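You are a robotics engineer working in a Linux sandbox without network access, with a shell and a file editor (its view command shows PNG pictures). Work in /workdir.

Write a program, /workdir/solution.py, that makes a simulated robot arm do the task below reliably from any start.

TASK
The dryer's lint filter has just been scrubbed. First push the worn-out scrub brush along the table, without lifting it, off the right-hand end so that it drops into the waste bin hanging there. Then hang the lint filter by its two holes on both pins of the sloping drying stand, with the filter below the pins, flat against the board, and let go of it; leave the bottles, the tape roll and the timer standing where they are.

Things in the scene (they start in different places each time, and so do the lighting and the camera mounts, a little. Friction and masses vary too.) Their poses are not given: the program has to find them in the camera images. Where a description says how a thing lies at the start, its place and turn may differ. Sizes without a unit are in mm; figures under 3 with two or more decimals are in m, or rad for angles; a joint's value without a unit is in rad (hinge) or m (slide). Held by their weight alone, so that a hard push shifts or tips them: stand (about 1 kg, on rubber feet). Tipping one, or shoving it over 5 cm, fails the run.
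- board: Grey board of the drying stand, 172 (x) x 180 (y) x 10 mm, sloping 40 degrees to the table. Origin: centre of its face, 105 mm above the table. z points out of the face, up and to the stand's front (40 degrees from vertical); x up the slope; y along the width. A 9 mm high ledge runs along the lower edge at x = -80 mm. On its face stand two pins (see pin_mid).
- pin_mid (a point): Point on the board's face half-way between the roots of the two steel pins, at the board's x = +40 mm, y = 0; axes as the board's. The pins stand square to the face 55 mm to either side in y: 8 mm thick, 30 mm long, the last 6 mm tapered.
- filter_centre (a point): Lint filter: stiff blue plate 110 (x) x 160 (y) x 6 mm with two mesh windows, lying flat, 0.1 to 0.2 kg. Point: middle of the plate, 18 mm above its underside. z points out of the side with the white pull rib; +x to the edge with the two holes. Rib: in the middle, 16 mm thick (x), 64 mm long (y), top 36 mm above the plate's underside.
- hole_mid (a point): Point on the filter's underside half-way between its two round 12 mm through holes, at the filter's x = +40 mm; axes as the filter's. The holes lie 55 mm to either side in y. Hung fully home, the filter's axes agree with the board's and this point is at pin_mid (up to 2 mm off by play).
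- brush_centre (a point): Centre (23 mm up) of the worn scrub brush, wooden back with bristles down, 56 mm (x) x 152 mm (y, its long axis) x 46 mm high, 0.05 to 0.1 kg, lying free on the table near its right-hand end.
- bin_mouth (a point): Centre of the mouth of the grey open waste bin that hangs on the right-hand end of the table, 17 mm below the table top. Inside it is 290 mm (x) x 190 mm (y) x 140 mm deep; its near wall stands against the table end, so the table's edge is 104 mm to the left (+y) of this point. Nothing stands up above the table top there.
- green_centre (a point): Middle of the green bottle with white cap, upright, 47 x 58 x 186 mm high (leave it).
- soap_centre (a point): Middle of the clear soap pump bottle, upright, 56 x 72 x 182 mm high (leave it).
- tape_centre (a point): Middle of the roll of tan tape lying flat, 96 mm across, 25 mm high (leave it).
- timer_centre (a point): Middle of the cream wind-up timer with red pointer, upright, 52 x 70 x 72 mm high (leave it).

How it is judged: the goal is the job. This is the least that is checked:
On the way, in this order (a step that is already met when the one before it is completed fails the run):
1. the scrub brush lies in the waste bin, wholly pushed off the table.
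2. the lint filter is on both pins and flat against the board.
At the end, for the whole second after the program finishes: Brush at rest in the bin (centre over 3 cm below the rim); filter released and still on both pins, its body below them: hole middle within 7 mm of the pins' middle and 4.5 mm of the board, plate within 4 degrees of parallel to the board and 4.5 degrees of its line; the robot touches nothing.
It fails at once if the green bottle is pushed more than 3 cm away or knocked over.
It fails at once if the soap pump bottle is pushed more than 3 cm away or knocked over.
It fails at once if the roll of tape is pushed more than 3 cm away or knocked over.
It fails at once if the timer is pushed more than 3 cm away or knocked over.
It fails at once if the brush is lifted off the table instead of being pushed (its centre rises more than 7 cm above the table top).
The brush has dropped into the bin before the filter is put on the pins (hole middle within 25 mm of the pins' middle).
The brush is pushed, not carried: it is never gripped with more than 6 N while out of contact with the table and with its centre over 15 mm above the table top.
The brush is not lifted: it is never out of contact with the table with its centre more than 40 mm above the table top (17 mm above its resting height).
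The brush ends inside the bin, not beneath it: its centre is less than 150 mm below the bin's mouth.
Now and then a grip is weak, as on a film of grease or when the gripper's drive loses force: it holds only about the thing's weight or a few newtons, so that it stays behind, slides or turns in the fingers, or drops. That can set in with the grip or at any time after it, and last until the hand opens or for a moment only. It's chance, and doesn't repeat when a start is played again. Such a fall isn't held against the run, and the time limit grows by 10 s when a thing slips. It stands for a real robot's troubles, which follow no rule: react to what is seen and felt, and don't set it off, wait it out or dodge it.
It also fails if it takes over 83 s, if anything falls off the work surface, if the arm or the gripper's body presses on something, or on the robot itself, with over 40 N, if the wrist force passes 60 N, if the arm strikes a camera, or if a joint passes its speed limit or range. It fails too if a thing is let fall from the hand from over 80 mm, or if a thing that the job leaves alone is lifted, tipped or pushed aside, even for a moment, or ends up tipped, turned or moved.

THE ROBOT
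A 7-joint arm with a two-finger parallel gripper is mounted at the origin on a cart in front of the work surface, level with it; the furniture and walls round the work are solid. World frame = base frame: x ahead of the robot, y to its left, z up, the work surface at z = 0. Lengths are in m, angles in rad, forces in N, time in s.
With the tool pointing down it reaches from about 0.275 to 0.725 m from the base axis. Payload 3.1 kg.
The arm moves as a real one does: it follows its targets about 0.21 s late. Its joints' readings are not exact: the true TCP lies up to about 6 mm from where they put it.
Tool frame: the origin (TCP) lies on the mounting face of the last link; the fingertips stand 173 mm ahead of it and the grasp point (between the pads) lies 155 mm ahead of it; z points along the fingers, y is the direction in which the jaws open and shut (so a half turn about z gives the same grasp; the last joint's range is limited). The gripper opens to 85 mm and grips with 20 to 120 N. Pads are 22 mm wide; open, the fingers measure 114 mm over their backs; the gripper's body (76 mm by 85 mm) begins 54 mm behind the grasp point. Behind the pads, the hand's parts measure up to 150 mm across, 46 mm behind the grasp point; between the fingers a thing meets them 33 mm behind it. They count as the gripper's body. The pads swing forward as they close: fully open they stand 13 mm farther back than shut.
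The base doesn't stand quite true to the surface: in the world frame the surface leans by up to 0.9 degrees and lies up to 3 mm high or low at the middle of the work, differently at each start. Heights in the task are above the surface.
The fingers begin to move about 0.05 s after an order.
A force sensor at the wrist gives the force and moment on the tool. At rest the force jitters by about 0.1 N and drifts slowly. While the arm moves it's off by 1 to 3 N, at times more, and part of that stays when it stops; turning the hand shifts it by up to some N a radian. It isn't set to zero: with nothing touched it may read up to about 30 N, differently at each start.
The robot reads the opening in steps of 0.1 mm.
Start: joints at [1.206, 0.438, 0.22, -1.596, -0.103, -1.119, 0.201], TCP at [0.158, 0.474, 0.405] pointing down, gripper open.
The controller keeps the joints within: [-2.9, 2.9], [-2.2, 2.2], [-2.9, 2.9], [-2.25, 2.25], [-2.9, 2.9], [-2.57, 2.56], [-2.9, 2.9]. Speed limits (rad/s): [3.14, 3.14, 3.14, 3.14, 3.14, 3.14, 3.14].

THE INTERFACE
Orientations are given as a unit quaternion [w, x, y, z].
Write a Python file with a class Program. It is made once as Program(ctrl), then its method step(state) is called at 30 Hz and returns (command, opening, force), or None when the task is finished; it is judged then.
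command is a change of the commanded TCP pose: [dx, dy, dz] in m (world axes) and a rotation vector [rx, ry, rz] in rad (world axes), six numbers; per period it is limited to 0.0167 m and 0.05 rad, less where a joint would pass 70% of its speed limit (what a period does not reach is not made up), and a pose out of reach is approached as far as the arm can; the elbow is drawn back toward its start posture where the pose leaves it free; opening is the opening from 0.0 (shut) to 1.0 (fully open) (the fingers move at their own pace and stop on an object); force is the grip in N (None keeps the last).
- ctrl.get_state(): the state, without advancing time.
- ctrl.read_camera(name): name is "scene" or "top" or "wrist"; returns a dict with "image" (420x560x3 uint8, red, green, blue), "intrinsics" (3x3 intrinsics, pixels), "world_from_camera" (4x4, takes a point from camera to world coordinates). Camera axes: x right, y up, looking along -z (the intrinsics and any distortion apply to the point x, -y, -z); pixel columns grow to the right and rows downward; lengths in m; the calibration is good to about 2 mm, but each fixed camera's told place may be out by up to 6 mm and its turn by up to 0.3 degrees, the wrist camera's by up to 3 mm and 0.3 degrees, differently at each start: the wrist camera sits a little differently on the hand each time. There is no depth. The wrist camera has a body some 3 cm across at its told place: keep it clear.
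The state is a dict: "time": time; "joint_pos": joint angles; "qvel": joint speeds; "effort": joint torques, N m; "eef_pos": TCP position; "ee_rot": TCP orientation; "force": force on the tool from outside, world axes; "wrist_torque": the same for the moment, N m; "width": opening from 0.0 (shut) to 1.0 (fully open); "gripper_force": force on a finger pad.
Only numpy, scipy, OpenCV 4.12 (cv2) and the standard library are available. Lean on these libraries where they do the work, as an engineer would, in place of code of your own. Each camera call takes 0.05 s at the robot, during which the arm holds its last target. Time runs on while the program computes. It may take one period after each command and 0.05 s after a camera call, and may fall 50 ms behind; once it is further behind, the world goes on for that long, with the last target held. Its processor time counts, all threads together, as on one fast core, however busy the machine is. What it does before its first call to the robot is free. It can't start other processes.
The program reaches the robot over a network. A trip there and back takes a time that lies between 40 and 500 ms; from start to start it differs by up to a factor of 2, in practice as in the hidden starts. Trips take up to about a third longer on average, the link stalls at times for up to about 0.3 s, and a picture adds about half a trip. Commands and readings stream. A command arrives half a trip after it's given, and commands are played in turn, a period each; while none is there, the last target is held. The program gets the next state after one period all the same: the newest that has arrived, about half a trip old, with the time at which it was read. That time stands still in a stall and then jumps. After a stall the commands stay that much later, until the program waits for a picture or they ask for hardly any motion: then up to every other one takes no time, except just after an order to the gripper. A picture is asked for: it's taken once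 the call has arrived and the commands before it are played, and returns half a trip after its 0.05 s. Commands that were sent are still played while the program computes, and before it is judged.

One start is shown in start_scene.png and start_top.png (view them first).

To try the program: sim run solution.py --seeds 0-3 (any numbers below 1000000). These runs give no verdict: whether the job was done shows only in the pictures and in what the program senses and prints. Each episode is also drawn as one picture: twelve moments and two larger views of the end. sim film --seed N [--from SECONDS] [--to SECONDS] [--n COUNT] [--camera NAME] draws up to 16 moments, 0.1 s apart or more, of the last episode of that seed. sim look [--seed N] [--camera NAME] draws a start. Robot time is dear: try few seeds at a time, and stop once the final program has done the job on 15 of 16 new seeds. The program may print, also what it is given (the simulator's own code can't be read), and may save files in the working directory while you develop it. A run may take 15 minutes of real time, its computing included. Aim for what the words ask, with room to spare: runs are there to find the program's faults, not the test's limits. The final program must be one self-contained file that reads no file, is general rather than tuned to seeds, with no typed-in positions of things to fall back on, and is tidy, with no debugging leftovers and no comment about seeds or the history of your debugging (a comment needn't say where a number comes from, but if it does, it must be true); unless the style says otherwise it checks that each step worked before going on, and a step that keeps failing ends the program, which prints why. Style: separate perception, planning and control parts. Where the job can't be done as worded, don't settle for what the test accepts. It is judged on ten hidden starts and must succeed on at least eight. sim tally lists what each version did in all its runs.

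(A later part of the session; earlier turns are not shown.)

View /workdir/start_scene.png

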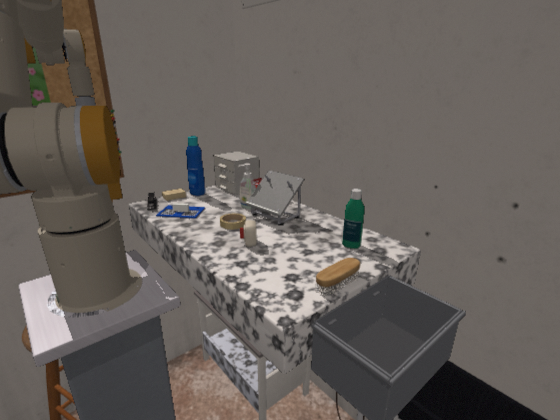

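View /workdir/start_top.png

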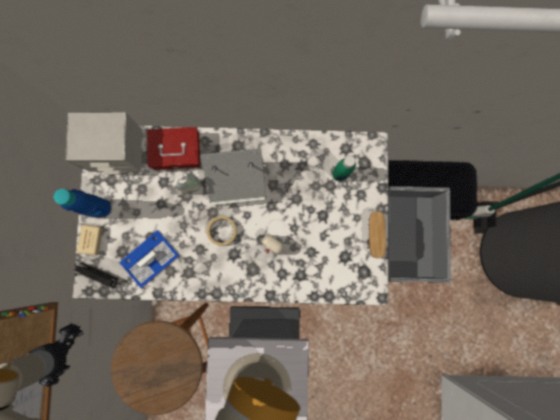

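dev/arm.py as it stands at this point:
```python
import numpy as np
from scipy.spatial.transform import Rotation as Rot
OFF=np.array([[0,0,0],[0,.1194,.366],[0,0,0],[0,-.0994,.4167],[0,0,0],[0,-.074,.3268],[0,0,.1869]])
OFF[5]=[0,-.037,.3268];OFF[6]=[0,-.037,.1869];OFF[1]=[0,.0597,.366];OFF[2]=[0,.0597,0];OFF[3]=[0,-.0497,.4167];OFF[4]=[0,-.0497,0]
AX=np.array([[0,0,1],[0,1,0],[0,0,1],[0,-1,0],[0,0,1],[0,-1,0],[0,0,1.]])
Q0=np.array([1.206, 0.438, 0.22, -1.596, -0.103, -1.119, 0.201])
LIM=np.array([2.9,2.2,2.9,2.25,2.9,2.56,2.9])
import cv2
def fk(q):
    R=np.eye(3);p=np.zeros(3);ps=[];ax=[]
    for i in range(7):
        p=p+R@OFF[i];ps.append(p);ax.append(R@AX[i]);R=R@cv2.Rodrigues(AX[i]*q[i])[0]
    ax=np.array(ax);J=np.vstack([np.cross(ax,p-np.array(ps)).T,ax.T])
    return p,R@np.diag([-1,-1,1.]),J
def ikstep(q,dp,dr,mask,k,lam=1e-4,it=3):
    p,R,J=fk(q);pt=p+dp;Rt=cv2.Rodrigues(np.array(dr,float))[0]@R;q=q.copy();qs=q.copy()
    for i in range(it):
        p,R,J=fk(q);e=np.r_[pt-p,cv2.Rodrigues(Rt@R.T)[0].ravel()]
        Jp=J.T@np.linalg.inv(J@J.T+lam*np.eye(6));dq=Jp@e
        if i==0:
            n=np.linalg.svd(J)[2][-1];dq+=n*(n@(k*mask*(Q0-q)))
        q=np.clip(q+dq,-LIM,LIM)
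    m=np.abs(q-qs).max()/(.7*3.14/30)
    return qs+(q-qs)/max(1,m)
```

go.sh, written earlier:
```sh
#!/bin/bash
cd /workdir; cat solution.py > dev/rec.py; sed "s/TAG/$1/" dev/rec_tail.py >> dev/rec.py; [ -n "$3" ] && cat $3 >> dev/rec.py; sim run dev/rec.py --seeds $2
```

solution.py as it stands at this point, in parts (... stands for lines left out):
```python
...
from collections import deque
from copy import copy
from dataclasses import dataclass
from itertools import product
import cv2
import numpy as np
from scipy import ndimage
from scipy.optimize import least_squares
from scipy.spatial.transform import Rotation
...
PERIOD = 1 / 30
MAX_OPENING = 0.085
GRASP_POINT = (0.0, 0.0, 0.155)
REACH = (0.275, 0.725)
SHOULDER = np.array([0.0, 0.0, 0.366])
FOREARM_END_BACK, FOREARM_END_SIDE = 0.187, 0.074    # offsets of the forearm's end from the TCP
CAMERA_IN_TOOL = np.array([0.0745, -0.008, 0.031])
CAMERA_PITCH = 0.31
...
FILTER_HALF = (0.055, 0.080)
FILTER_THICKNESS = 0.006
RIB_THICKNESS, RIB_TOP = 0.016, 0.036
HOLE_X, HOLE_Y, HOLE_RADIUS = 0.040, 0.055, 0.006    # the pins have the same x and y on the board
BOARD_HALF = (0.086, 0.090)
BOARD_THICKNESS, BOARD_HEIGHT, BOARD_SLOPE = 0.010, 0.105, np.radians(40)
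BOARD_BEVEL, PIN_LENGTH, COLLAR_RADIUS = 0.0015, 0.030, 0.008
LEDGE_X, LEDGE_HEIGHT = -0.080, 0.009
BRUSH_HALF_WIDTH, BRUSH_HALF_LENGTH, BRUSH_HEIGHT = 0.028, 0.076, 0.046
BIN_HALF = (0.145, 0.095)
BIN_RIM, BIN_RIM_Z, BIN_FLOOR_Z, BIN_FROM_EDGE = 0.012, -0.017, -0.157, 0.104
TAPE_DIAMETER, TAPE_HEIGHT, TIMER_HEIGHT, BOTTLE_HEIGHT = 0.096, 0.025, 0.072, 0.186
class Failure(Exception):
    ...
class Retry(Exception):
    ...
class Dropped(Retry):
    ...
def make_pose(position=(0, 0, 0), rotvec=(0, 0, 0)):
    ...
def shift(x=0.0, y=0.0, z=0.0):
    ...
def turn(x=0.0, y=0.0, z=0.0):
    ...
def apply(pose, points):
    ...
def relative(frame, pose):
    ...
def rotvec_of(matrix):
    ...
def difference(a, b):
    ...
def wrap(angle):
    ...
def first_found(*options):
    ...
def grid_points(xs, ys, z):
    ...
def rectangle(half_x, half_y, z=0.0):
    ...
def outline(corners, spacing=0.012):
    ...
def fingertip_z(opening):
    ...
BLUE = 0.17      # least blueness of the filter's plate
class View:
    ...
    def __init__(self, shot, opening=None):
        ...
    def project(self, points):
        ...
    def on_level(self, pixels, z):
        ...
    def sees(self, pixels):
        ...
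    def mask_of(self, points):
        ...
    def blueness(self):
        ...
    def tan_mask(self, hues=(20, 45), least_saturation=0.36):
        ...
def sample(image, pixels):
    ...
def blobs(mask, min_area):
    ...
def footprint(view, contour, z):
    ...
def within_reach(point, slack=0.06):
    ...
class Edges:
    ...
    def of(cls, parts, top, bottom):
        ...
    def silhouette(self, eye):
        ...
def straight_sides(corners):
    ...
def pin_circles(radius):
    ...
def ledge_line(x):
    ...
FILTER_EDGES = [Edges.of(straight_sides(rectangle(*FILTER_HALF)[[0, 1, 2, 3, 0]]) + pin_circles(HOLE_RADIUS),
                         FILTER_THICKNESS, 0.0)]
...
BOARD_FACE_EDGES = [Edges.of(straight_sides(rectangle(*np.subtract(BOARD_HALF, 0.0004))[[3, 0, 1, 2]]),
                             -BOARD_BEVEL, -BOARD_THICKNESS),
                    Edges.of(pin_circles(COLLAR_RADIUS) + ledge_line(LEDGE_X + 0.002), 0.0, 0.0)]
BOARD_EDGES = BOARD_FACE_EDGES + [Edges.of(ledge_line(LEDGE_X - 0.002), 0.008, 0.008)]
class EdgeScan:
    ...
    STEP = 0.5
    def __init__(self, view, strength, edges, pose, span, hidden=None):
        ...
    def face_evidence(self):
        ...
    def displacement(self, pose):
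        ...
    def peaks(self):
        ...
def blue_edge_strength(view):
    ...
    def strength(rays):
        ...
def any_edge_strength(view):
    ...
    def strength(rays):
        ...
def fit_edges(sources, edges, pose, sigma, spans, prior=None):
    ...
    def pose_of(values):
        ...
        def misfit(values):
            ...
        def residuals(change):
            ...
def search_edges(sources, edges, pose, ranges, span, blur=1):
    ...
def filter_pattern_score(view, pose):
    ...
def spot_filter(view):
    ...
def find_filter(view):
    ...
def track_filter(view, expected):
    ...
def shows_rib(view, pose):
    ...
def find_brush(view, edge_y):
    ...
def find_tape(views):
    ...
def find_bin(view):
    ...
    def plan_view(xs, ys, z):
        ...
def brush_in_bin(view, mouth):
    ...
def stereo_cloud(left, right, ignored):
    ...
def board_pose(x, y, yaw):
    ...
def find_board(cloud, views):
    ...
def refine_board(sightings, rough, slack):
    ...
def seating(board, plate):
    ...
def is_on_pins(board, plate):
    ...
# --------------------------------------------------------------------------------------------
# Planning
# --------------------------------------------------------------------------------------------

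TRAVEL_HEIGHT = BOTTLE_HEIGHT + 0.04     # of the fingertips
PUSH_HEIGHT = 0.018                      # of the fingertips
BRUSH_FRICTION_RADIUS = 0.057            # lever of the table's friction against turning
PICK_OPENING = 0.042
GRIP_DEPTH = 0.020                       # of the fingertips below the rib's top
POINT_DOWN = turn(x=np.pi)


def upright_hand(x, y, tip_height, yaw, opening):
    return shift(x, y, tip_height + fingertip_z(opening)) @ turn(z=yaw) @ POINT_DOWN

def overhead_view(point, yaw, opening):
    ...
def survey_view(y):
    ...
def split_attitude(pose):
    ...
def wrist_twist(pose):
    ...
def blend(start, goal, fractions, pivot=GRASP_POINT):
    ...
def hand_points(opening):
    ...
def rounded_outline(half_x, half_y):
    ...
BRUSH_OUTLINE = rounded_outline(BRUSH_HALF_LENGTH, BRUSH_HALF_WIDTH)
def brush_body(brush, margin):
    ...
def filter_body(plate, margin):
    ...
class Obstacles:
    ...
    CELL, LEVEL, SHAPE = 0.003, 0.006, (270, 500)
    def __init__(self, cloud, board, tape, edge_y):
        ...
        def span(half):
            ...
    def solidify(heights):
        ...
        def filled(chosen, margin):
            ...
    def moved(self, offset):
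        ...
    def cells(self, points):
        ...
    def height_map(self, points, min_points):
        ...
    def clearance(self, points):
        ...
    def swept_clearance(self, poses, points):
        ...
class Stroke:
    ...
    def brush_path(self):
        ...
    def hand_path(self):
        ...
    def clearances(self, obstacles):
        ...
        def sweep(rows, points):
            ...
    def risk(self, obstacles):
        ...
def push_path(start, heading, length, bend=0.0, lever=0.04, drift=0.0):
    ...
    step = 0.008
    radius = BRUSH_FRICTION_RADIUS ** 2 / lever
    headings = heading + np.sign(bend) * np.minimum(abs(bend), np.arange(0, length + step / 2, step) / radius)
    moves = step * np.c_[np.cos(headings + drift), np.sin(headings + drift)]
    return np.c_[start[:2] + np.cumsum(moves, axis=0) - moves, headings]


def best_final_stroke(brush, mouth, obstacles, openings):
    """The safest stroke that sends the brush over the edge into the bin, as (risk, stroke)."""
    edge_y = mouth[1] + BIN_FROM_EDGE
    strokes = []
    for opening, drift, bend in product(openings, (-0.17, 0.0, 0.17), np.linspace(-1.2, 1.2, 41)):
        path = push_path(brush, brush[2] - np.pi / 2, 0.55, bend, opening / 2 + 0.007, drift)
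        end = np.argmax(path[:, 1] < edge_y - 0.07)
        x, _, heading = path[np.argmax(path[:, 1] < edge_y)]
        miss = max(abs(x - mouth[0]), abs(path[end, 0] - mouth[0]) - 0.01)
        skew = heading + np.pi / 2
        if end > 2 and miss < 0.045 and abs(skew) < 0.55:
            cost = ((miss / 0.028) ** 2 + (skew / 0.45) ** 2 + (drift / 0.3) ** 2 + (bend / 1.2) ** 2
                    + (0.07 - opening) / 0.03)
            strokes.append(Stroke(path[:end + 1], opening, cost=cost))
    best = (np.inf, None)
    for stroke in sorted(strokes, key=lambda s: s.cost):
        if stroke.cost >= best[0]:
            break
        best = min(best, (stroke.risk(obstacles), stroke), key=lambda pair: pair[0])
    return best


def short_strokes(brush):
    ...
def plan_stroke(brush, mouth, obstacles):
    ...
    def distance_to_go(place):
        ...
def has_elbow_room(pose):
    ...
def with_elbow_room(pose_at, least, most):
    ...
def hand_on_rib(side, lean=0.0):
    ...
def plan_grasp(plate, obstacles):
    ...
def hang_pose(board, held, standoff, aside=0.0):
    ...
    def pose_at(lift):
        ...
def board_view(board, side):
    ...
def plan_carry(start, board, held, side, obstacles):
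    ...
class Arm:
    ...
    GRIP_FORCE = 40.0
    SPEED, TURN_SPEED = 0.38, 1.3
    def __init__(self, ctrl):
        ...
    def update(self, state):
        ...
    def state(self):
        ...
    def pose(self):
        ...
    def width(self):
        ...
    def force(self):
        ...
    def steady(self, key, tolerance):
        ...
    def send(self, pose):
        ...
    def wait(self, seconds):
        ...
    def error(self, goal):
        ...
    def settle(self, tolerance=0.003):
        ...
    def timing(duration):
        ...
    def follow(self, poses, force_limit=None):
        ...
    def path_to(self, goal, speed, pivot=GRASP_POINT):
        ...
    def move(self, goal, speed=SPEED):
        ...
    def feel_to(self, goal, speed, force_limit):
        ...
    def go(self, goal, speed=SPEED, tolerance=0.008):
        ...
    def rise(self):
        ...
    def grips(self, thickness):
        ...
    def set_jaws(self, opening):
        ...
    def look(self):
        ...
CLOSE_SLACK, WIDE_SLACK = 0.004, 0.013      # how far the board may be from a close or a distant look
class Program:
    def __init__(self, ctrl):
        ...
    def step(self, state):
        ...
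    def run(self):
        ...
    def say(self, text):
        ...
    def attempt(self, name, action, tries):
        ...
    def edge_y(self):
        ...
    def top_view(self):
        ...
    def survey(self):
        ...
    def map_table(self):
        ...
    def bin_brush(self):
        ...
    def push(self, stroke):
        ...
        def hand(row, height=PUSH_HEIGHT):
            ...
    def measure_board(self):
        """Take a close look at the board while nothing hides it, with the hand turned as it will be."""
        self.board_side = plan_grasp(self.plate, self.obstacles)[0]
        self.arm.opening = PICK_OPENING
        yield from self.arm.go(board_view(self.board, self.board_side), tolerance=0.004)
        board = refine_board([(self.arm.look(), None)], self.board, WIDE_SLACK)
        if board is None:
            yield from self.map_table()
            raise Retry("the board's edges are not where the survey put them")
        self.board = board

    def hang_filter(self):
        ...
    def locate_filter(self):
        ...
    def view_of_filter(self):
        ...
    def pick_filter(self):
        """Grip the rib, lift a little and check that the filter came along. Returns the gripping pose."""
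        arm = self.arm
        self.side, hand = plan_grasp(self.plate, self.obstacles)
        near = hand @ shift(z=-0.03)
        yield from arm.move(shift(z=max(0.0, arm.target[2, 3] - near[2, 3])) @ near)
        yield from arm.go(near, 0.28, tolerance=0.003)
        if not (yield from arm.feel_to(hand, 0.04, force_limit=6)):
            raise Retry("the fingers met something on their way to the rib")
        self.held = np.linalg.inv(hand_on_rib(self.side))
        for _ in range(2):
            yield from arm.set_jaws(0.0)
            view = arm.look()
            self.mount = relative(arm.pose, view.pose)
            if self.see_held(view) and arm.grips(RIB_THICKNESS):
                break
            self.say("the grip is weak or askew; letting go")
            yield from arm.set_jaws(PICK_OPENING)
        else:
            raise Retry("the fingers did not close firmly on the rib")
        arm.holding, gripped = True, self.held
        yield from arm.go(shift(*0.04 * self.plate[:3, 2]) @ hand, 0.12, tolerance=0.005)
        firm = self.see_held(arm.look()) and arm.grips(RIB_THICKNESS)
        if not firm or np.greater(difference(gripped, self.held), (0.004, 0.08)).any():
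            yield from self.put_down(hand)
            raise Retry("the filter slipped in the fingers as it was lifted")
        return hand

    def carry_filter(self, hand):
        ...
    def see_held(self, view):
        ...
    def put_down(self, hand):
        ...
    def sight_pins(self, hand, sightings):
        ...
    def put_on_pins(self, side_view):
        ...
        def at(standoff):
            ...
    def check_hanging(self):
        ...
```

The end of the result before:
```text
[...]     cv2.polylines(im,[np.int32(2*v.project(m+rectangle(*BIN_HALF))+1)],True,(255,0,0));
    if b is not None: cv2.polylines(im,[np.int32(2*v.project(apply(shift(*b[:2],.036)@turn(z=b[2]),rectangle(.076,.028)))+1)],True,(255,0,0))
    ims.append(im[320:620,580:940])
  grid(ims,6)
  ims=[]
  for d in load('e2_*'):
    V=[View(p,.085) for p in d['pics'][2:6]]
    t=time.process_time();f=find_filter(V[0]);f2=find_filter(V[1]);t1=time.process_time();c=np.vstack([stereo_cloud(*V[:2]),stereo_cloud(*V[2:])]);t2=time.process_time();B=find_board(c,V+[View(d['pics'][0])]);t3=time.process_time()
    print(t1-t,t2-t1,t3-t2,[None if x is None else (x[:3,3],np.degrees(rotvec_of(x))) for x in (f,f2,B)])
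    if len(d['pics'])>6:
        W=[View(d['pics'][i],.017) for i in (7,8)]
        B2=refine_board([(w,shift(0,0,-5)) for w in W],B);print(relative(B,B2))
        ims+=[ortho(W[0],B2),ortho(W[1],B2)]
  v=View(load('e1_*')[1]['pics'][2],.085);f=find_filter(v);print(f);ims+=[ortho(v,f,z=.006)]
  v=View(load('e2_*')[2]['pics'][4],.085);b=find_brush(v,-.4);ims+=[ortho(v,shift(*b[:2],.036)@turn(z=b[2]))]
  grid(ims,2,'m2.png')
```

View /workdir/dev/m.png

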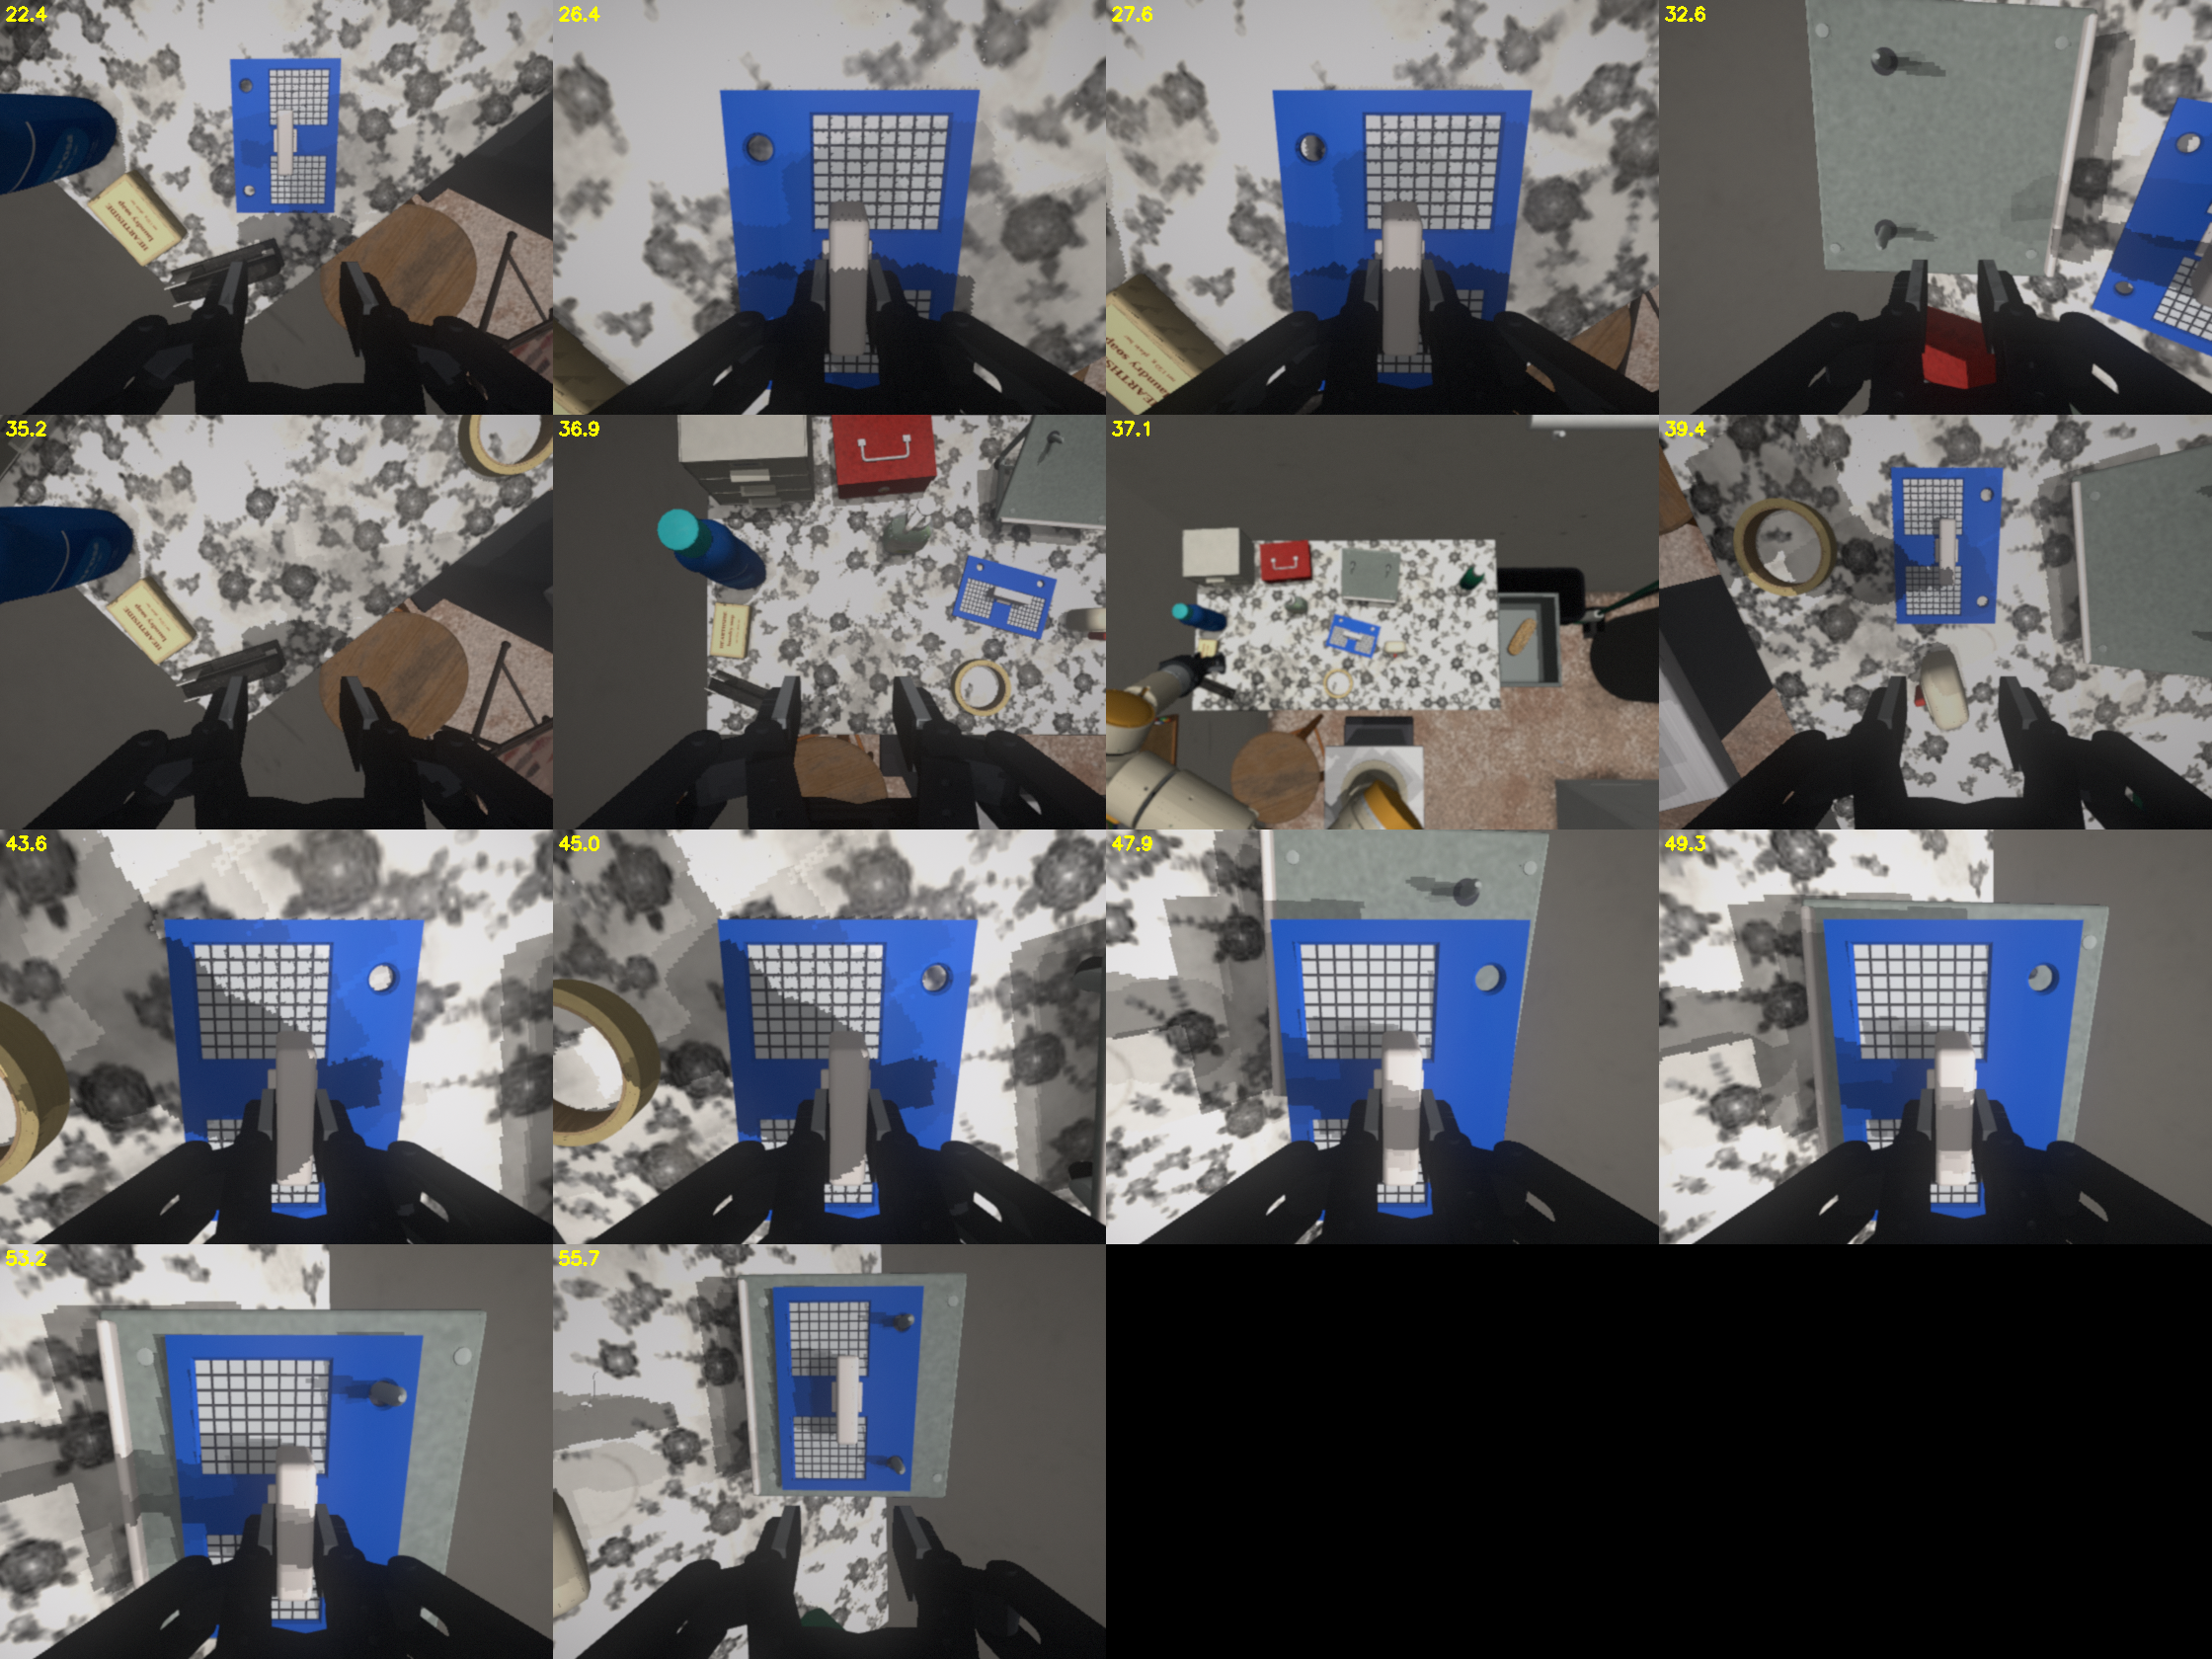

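```bash
cd /workdir && sim film --seed 8 --from 25.5 --to 29.5 --n 16 --camera scene; sim film --seed 9 --from 35.5 --to 39.5 --n 16 --camera scene; sim film --seed 19 --from 25.8 --to 27.4 --n 16 --camera scene; cat dev/tr.py; cd dev; python3 - <<E
import pickle,glob,numpy as np
for f in sorted(glob.glob('../data/r[1-5]_*')):
    d=pickle.load(open(f,'rb')); L=[l[0] for l in d['log']]
    P=np.array([s['eef_pos'] for s in L]);t=np.array([s['time'] for s in L]); e=d['mouth'][1]+.104
    m=(P[:,2]<.2)&(P[:,1]<e+.037)
    if m.any():
        i=np.argmax(m); R=d['log'][i][1]
        print(f,'t edge %.1f'%t[i],'heading %.0f'%np.degrees(np.arctan2(R[1,0],R[0,0])),'v %.3f'%(np.linalg.norm(P[i+5]-P[i-5])/(t[i+5]-t[i-5])))
E
```

```text
picture: /workdir/pics/part_3_8.png
picture: /workdir/pics/part_4_9.png
picture: /workdir/pics/part_5_19.png
from t7 import *
d=load(sys.argv[1])[0];a,b,k=float(sys.argv[2]),float(sys.argv[3]),int(sys.argv[4]);f0=None
for st,T,o in d['log'][::k]:
    if a<=st['time']<=b:
        f0=st['force'] if f0 is None else f0
        print('%.2f'%st['time'],np.round(st['eef_pos']*1000,1),'err',np.round((T[:3,3]-st['eef_pos'])*1000,1),'F',np.round(st['force']-f0,1),'w %.1f g %.1f'%(st['width']*85,st['gripper_force']),np.round(st['joint_pos'],2))
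../data/r1_218394638.pkl t edge 19.7 heading -87 v 0.080
../data/r1_218416682.pkl t edge 27.8 heading -79 v 0.080
../data/r2_218745130.pkl t edge 25.1 heading -91 v 0.080
../data/r2_218790341.pkl t edge 17.2 heading -73 v 0.080
../data/r2_218811463.pkl t edge 27.5 heading -112 v 0.080
../data/r3_219244348.pkl t edge 15.1 heading -84 v 0.079
../data/r3_219253518.pkl t edge 16.1 heading -87 v 0.079
../data/r3_219258808.pkl t edge 24.9 heading -98 v 0.080
../data/r3_219259757.pkl t edge 17.1 heading -85 v 0.080
../data/r4_219439915.pkl t edge 23.3 heading -100 v 0.079
../data/r4_219450218.pkl t edge 18.0 heading -80 v 0.080
../data/r4_219589873.pkl t edge 16.5 heading -79 v 0.079
../data/r5_220627068.pkl t edge 24.7 heading -107 v 0.081
../data/r5_220635590.pkl t edge 16.2 heading -71 v 0.078
../data/r5_220646895.pkl t edge 26.3 heading -82 v 0.080
```

View /workdir/pics/part_3_8.png

View /workdir/pics/part_4_9.png

View /workdir/pics/part_5_19.png

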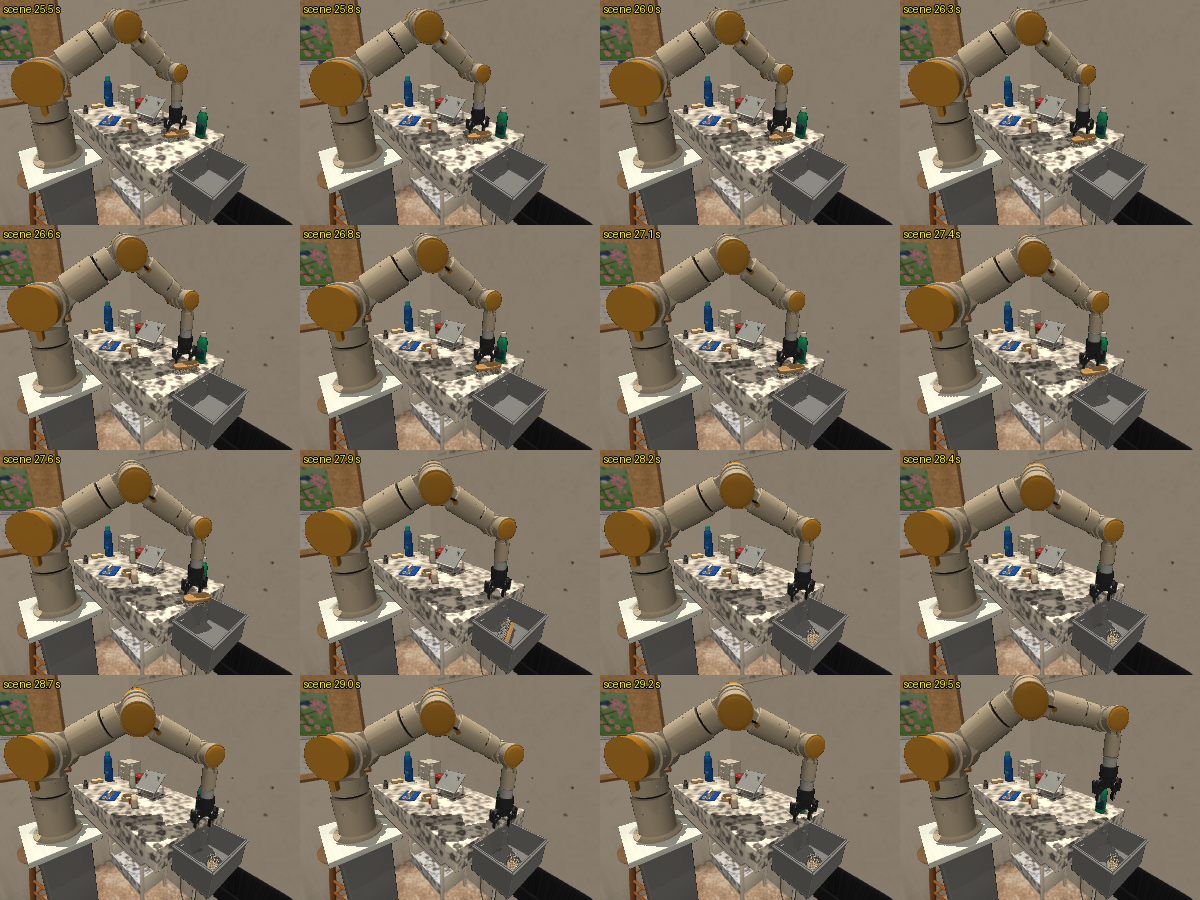

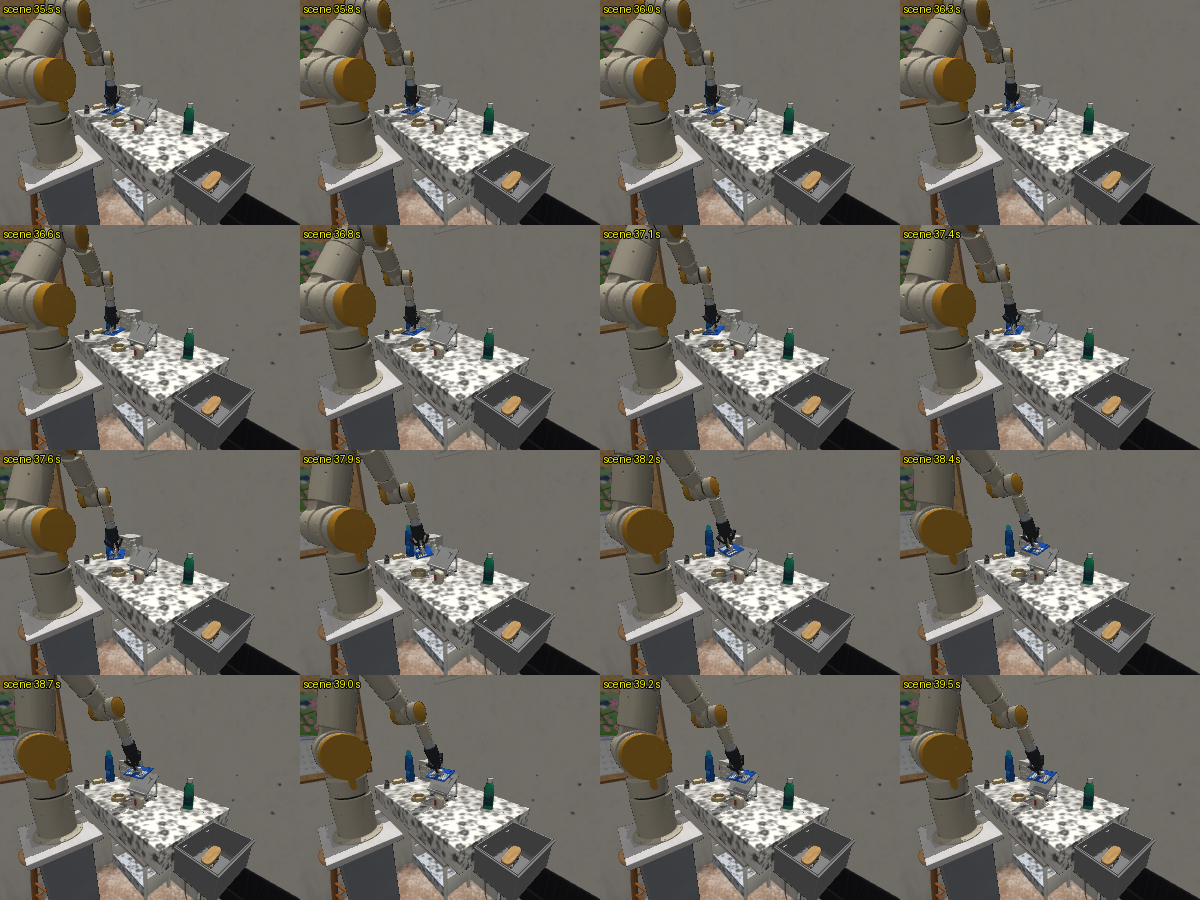

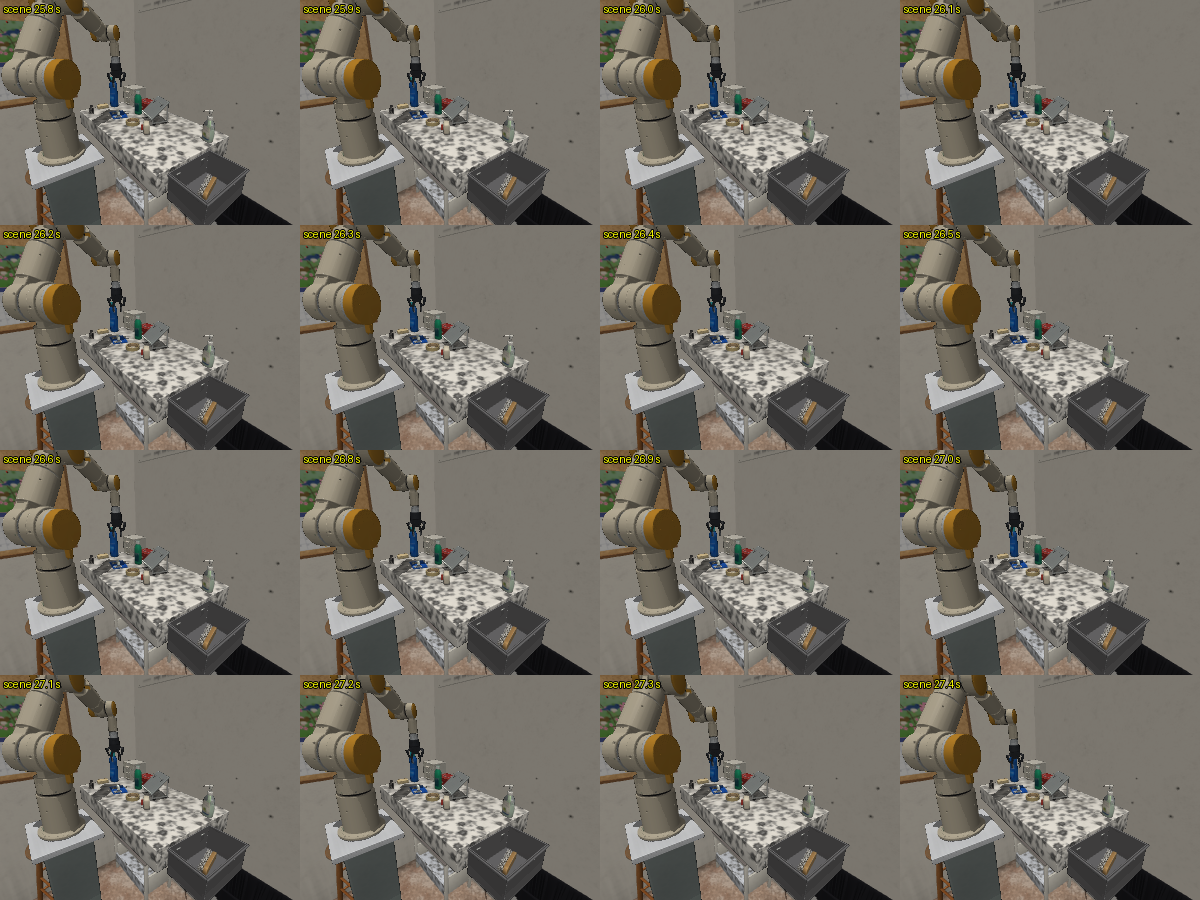

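```bash
cd /workdir && cat > dev/pushonly.py <<'E'

_Rec=Program
class Program(_Rec):
    def run(s):
        yield from s.attempt("survey", s.survey, 2)
        yield from s.attempt("push", s.bin_brush, 3)
E
dev/go.sh p1 9 dev/pushonly.py; sim tally | tail -3
```

```text
seed 9: ran (22.01 s, 0.47 s of it while the program computed)
  peaks (forces smoothed over 0.04 s; joint_speed as a share of its limit): {'wrist_N': 1.96, 'joint_speed': 0.41}
  printed:
    [ 20.4 s] the brush is in the bin
    /workdir/data/p1_220977280.pkl
seed 9 drawn, picture: /workdir/pics/film_43_9.png
1 run
version 11, dev/rec.py: 3 runs, on seeds 17-19; peak wrist force 23 N, highest fall 72 mm, largest shift of a thing to be left alone 0 mm
version 12, dev/rec.py: 1 runs, on seeds 9; peak wrist force 2 N, highest fall 57 mm, largest shift of a thing to be left alone 0 mm
The program as it stands hasn't run.
```

```bash
cd /workdir/dev && export OMP_NUM_THREADS=1 OPENBLAS_NUM_THREADS=1; cat ed.py t15.py t9.py; cp ../solution.py sol_r5.py; python3 - <<'E'
from ed import *
s=open('/workdir/solution.py').read()
a=s.index('def best_final_stroke'); b=s.index('    best = (np.inf, None)')
rep(s[a:b], '''def path_over_edge(brush, edge_y, bend, skew, lever, drift):
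    """The brush's way when it is first turned by bend, and again to cross the table's edge at skew."""
    path = push_path(brush, brush[2] - np.pi / 2, 0.55, bend, lever, drift)
    heading = skew - np.pi / 2
    run_up = 0.02 + abs(heading - path[-1, 2]) * BRUSH_FRICTION_RADIUS ** 2 / lever
    k = np.argmax(path[:, 1] < edge_y + run_up)
    path = np.vstack([path[:k], push_path(path[k], path[k, 2], 0.25, heading - path[k, 2], lever, drift)])
    return path[:np.argmax(path[:, 1] < edge_y - 0.06) + 1]


def best_final_stroke(brush, mouth, obstacles, openings):
    """The safest stroke that sends the brush over the edge into the bin, as (risk, stroke)."""
    edge_y = mouth[1] + BIN_FROM_EDGE
    bends = np.linspace(-0.7, 0.7, 21) - brush[2]
    strokes = []
    for opening, drift, bend, skew in product(openings, (-0.17, 0.0, 0.17), bends[np.abs(bends) < 1.25],
                                              (-EDGE_SKEW, EDGE_SKEW)):
        path = path_over_edge(brush, edge_y, bend, skew, opening / 2 + 0.007, drift)
        x, _, heading = path[np.argmax(path[:, 1] < edge_y - 0.01)]
        miss, unturned = abs(x - mouth[0]), abs(heading + np.pi / 2 - skew)
        if len(path) > 3 and miss < 0.045 and unturned < 0.7:
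            turning = np.abs(np.diff(path[:, 2])).sum()
            cost = ((miss / 0.028) ** 2 + (unturned / 0.1) ** 2 + (drift / 0.3) ** 2 + (turning / 1.2) ** 2
                    + (0.07 - opening) / 0.03)
            strokes.append(Stroke(path, opening, cost=cost))
''')
rep('PICK_OPENING = 0.042\n','EDGE_SKEW = 0.5                          # the brush goes over askew, so one end lands first and it falls less\nPICK_OPENING = 0.042\n')
rep('''            raise Retry("the fingers met something on their way to the rib")
''','''            raise Retry("the fingers met something on their way to the rib")
        yield from arm.settle(0.0008)
''')
rep('board_view(self.board, self.board_side), tolerance=0.004)','board_view(self.board, self.board_side), 0.29, tolerance=0.004)')
save()
E
python3 t9.py 'r[135]_*'
```

View /workdir/dev/m.png

```text
s=open('/workdir/solution.py').read()
def rep(a,b):
    global s
    assert s.count(a)==1,(s.count(a),a)
    s=s.replace(a,b)
def between(a,b,new):
    global s
    i=s.index(a);j=s.index(b,i) if b else len(s)
    s=s[:i]+new+s[j:]
def save(): open('/workdir/solution.py','w').write(s)
from t9 import *
from scipy.spatial.distance import cdist
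rng=np.random.default_rng(int(sys.argv[1]));U=rng.uniform;ims=[];res=[]
def box(x,y,a,hx,hy,z): return apply(shift(x,y)@turn(z=a),grid_points(np.linspace(-hx,hx,45),np.linspace(-hy,hy,45),z))
def ell(x,y,a,hx,hy,z):
    p=box(0,0,0,hx,hy,z);return apply(shift(x,y)@turn(z=a),p[(p[:,0]/hx)**2+(p[:,1]/hy)**2<1.05])
while len(res)<int(sys.argv[2]):
    st=(U(.535,.685),U(-.08,.07),U(-.3,.3));b=np.array([U(.35,.55),U(-.32,-.135),U(-.66,.66)])
    S=box(*st,.07,.09,0);T=box(U(.39,.53),U(-.16,-.02),U(-.5,.5),.022,.038,.07);G=ell(U(.64,.74),U(-.38,-.2),U(-1,1),.028,.036,.18);Bp=apply(shift(*b[:2])@turn(z=b[2]),BRUSH_OUTLINE)
    gap=lambda p,q:cdist(p[::3,:2],q[::3,:2]).min()
    g=min(gap(Bp,S),gap(Bp,T),gap(Bp,G))
    if g<.02 or g>.05 or min(gap(S,T),gap(S,G))<.02: continue
    m=np.array([U(.455,.53),-.514,-.017]);ob=Obstacles(np.vstack([T,G]),board_pose(*st),np.zeros((0,3)),-.41);L=[];t=time.process_time()
    for i in range(6):
        s=plan_stroke(b,m,ob)
        if s is None:break
        L.append(s);b=s.brush_path()[-1];b[2]=wrap(2*b[2])/2
        if b[1]<-.41:break
    ok=b[1]<-.41;c=min([s.clearances(ob).min() for s in L]+[1]);res.append((ok,len(L),c,g,time.process_time()-t))
    if not ok or len(L)>2 or c<.006: ims.append(plot(ob,L,[m+rectangle(*BIN_HALF),Bp])[:,250:]);print(res[-1])
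r=np.array(res);print(r[:,0].mean(),np.bincount(r[:,1].astype(int)),np.percentile(r[:,2],[5,25,50]),r[:,4].max())
if ims: grid(ims[:20],5,f'/workdir/dev/s{sys.argv[1]}.png')
from t7 import *
def plot(ob,strokes,extra=[]):
    im=cv2.applyColorMap(np.uint8(255*(ob.field==0).sum(0)/33),cv2.COLORMAP_VIRIDIS)[::-1,::-1,::-1];im=cv2.resize(im,None,fx=1.5,fy=1.5,interpolation=0)
    px=lambda p:np.int32(np.c_[748.5-(p[:,1]+.75)/.002,403.5-(p[:,0]-.1)/.002])
    for s in strokes:
        for r in s.brush_path()[[0,len(s.path)//2,-1]]: cv2.polylines(im,[px(apply(shift(*r[:2])@turn(z=r[2]),BRUSH_OUTLINE))],True,(255,160,0))
        for r in s.hand_path()[[0,-1]]:
            for u in px(apply(upright_hand(r[0],r[1],.018,r[2],s.opening),hand_points(s.opening))): cv2.circle(im,tuple(u),0,(255,255,255))
    for e in extra: cv2.polylines(im,[px(e)],True,(255,0,0))
    return im[30:340,50:690]
def replay(d,V,top):
    m=find_bin(top);e=m[1]+.104;f=first_found(find_filter(V[0]),spot_filter(top));b=first_found(find_brush(V[3],e),find_brush(top,e));ig=[brush_body(b,.012),filter_body(f,.012)];c=np.vstack([stereo_cloud(*V[:2],ig),stereo_cloud(*V[2:],ig)]);B=find_board(c,V+[top])
    t=time.process_time();ob=Obstacles(c,B,find_tape(V[1:]),e);t1=time.process_time();S=[]
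    for i in range(3):
        t2=time.process_time();s=plan_stroke(b,m,ob)
        if s is None: print('none');break
        print(' stroke',s.opening,s.endways,s.offset,round(s.cost,2),'clr',s.clearances(ob),s.path[0],s.path[-1],'t',round(t1-t,2),round(time.process_time()-t2,2));S.append(s);b=s.brush_path()[-1]
        if b[1]<e:break
    side,h=plan_grasp(f,ob);held=np.linalg.inv(hand_on_rib(side));w=plan_carry(shift(z=.04)@h,B,held,side,ob)
    print('board',B[:3,3],np.degrees(rotvec_of(B)),'side',side,[(x@held)[:3,3] for x in w],'lift',np.degrees(seating(B,hang_pose(B,held,.036)@held)[2]).round(1))
    return plot(ob,S,[m+rectangle(*BIN_HALF),apply(f,rectangle(*FILTER_HALF))]+[apply(x@held,rectangle(*FILTER_HALF)) for x in w])
if __name__=='__main__':
    pat=sys.argv[1];o=2 if pat.startswith('e2') else 1
    grid([replay(d,[View(p,.085) for p in d['pics'][o:o+4]],View(d['pics'][0])) for d in load(pat)],3)
 stroke 0.04 False 0.0 1.83 clr [0.011 0.035] [ 0.488 -0.157 -0.992] [ 0.444 -0.483 -2.071] t 0.93 2.03
board [0.667 0.05  0.106] [  0.852 -40.304   2.615] side 1 [array([0.359, 0.272, 0.063]), array([0.603, 0.002, 0.184]), array([0.629, 0.004, 0.154])] lift 2.3
 stroke 0.008 False -0.014999999999999993 3.3 clr [0.018 0.038] [ 0.428 -0.137 -1.203] [ 0.454 -0.187 -0.945] t 0.75 2.92
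 stroke 0.07 False 0.0 0.47 clr [0.042 0.06 ] [ 0.454 -0.187 -0.945] [ 0.523 -0.474 -1.071] t 0.75 0.17
board [0.603 0.058 0.105] [ -4.679 -39.692 -13.778] side 1 [array([0.475, 0.265, 0.243]), array([0.526, 0.031, 0.258]), array([0.553, 0.024, 0.153])] lift 2.3
 stroke 0.07 False 0.0 0.34 clr [0.015 0.041] [ 0.466 -0.259 -1.423] [ 0.518 -0.471 -1.071] t 0.91 0.63
board [ 0.681 -0.059  0.105] [ -2.073 -40.031 -10.101] side 1 [array([0.507, 0.314, 0.065]), array([0.498, 0.191, 0.099]), array([ 0.608, -0.093,  0.182]), array([ 0.634, -0.097,  0.151])] lift 2.3
 stroke 0.07 False 0.0 0.45 clr [0.049 0.06 ] [ 0.461 -0.257 -1.5  ] [ 0.487 -0.476 -1.071] t 0.65 0.13
board [ 0.617 -0.03   0.107] [ -3.874 -39.806  -8.144] side -1 [array([0.453, 0.236, 0.242]), array([0.56 , 0.025, 0.261]), array([0.585, 0.021, 0.154])] lift 2.3
 stroke 0.016 False 0.0 3.12 clr [0.012 0.017] [ 0.535 -0.154 -1.034] [ 0.558 -0.205 -1.292] t 0.79 2.34
 stroke 0.07 False 0.0 0.87 clr [0.021 0.009] [ 0.558 -0.205 -1.292] [ 0.441 -0.47  -2.071] t 0.79 2.17
board [0.641 0.001 0.104] [ -3.98  -39.876 -11.702] side 1 [array([0.428, 0.319, 0.062]), array([0.39 , 0.214, 0.097]), array([ 0.566, -0.03 ,  0.183]), array([ 0.592, -0.035,  0.151])] lift 2.3
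 stroke 0.07 False 0.0 0.29 clr [0.022 0.058] [ 0.434 -0.186 -1.431] [ 0.485 -0.477 -1.071] t 1.13 0.24
board [ 0.596 -0.011  0.1  ] [ -5.623 -40.578 -15.432] side 1 [array([0.549, 0.199, 0.101]), array([0.499, 0.129, 0.125]), array([ 0.514, -0.034,  0.184]), array([ 0.54 , -0.042,  0.152])] lift 2.3
 stroke 0.008 False -0.055 4.1 clr [0.012 0.027] [ 0.514 -0.208 -1.616] [ 0.532 -0.259 -0.916] t 0.87 2.17
 stroke 0.055 False 0.0 1.75 clr [0.007 0.025] [ 0.532 -0.259 -0.916] [ 0.453 -0.469 -2.071] t 0.87 1.35
board [ 0.581 -0.071  0.109] [  0.445 -40.356  -1.166] side 1 [array([0.383, 0.251, 0.07 ]), array([ 0.506, -0.116,  0.197]), array([ 0.532, -0.116,  0.165])] lift 12.8
 stroke 0.07 False 0.0 0.42 clr [0.06 0.06] [ 0.428 -0.318 -1.444] [ 0.536 -0.466 -1.071] t 0.91 0.21
board [0.626 0.045 0.101] [ -5.685 -39.599 -15.094] side 1 [array([0.47 , 0.307, 0.064]), array([0.454, 0.221, 0.098]), array([0.55 , 0.02 , 0.179]), array([0.575, 0.013, 0.148])] lift 2.3
 stroke 0.024 True 0.0 2.5 clr [0.023 0.017] [ 0.395 -0.158 -0.665] [ 0.496 -0.237 -0.665] t 1.0 1.43
 stroke 0.07 False 0.0 0.95 clr [0.042 0.06 ] [ 0.496 -0.237 -2.236] [ 0.554 -0.472 -1.071] t 1.0 0.15
board [ 0.583 -0.025  0.11 ] [ -4.715 -39.884 -14.022] side -1 [array([0.481, 0.272, 0.244]), array([0.528, 0.035, 0.258]), array([0.555, 0.028, 0.158])] lift 5.4
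```

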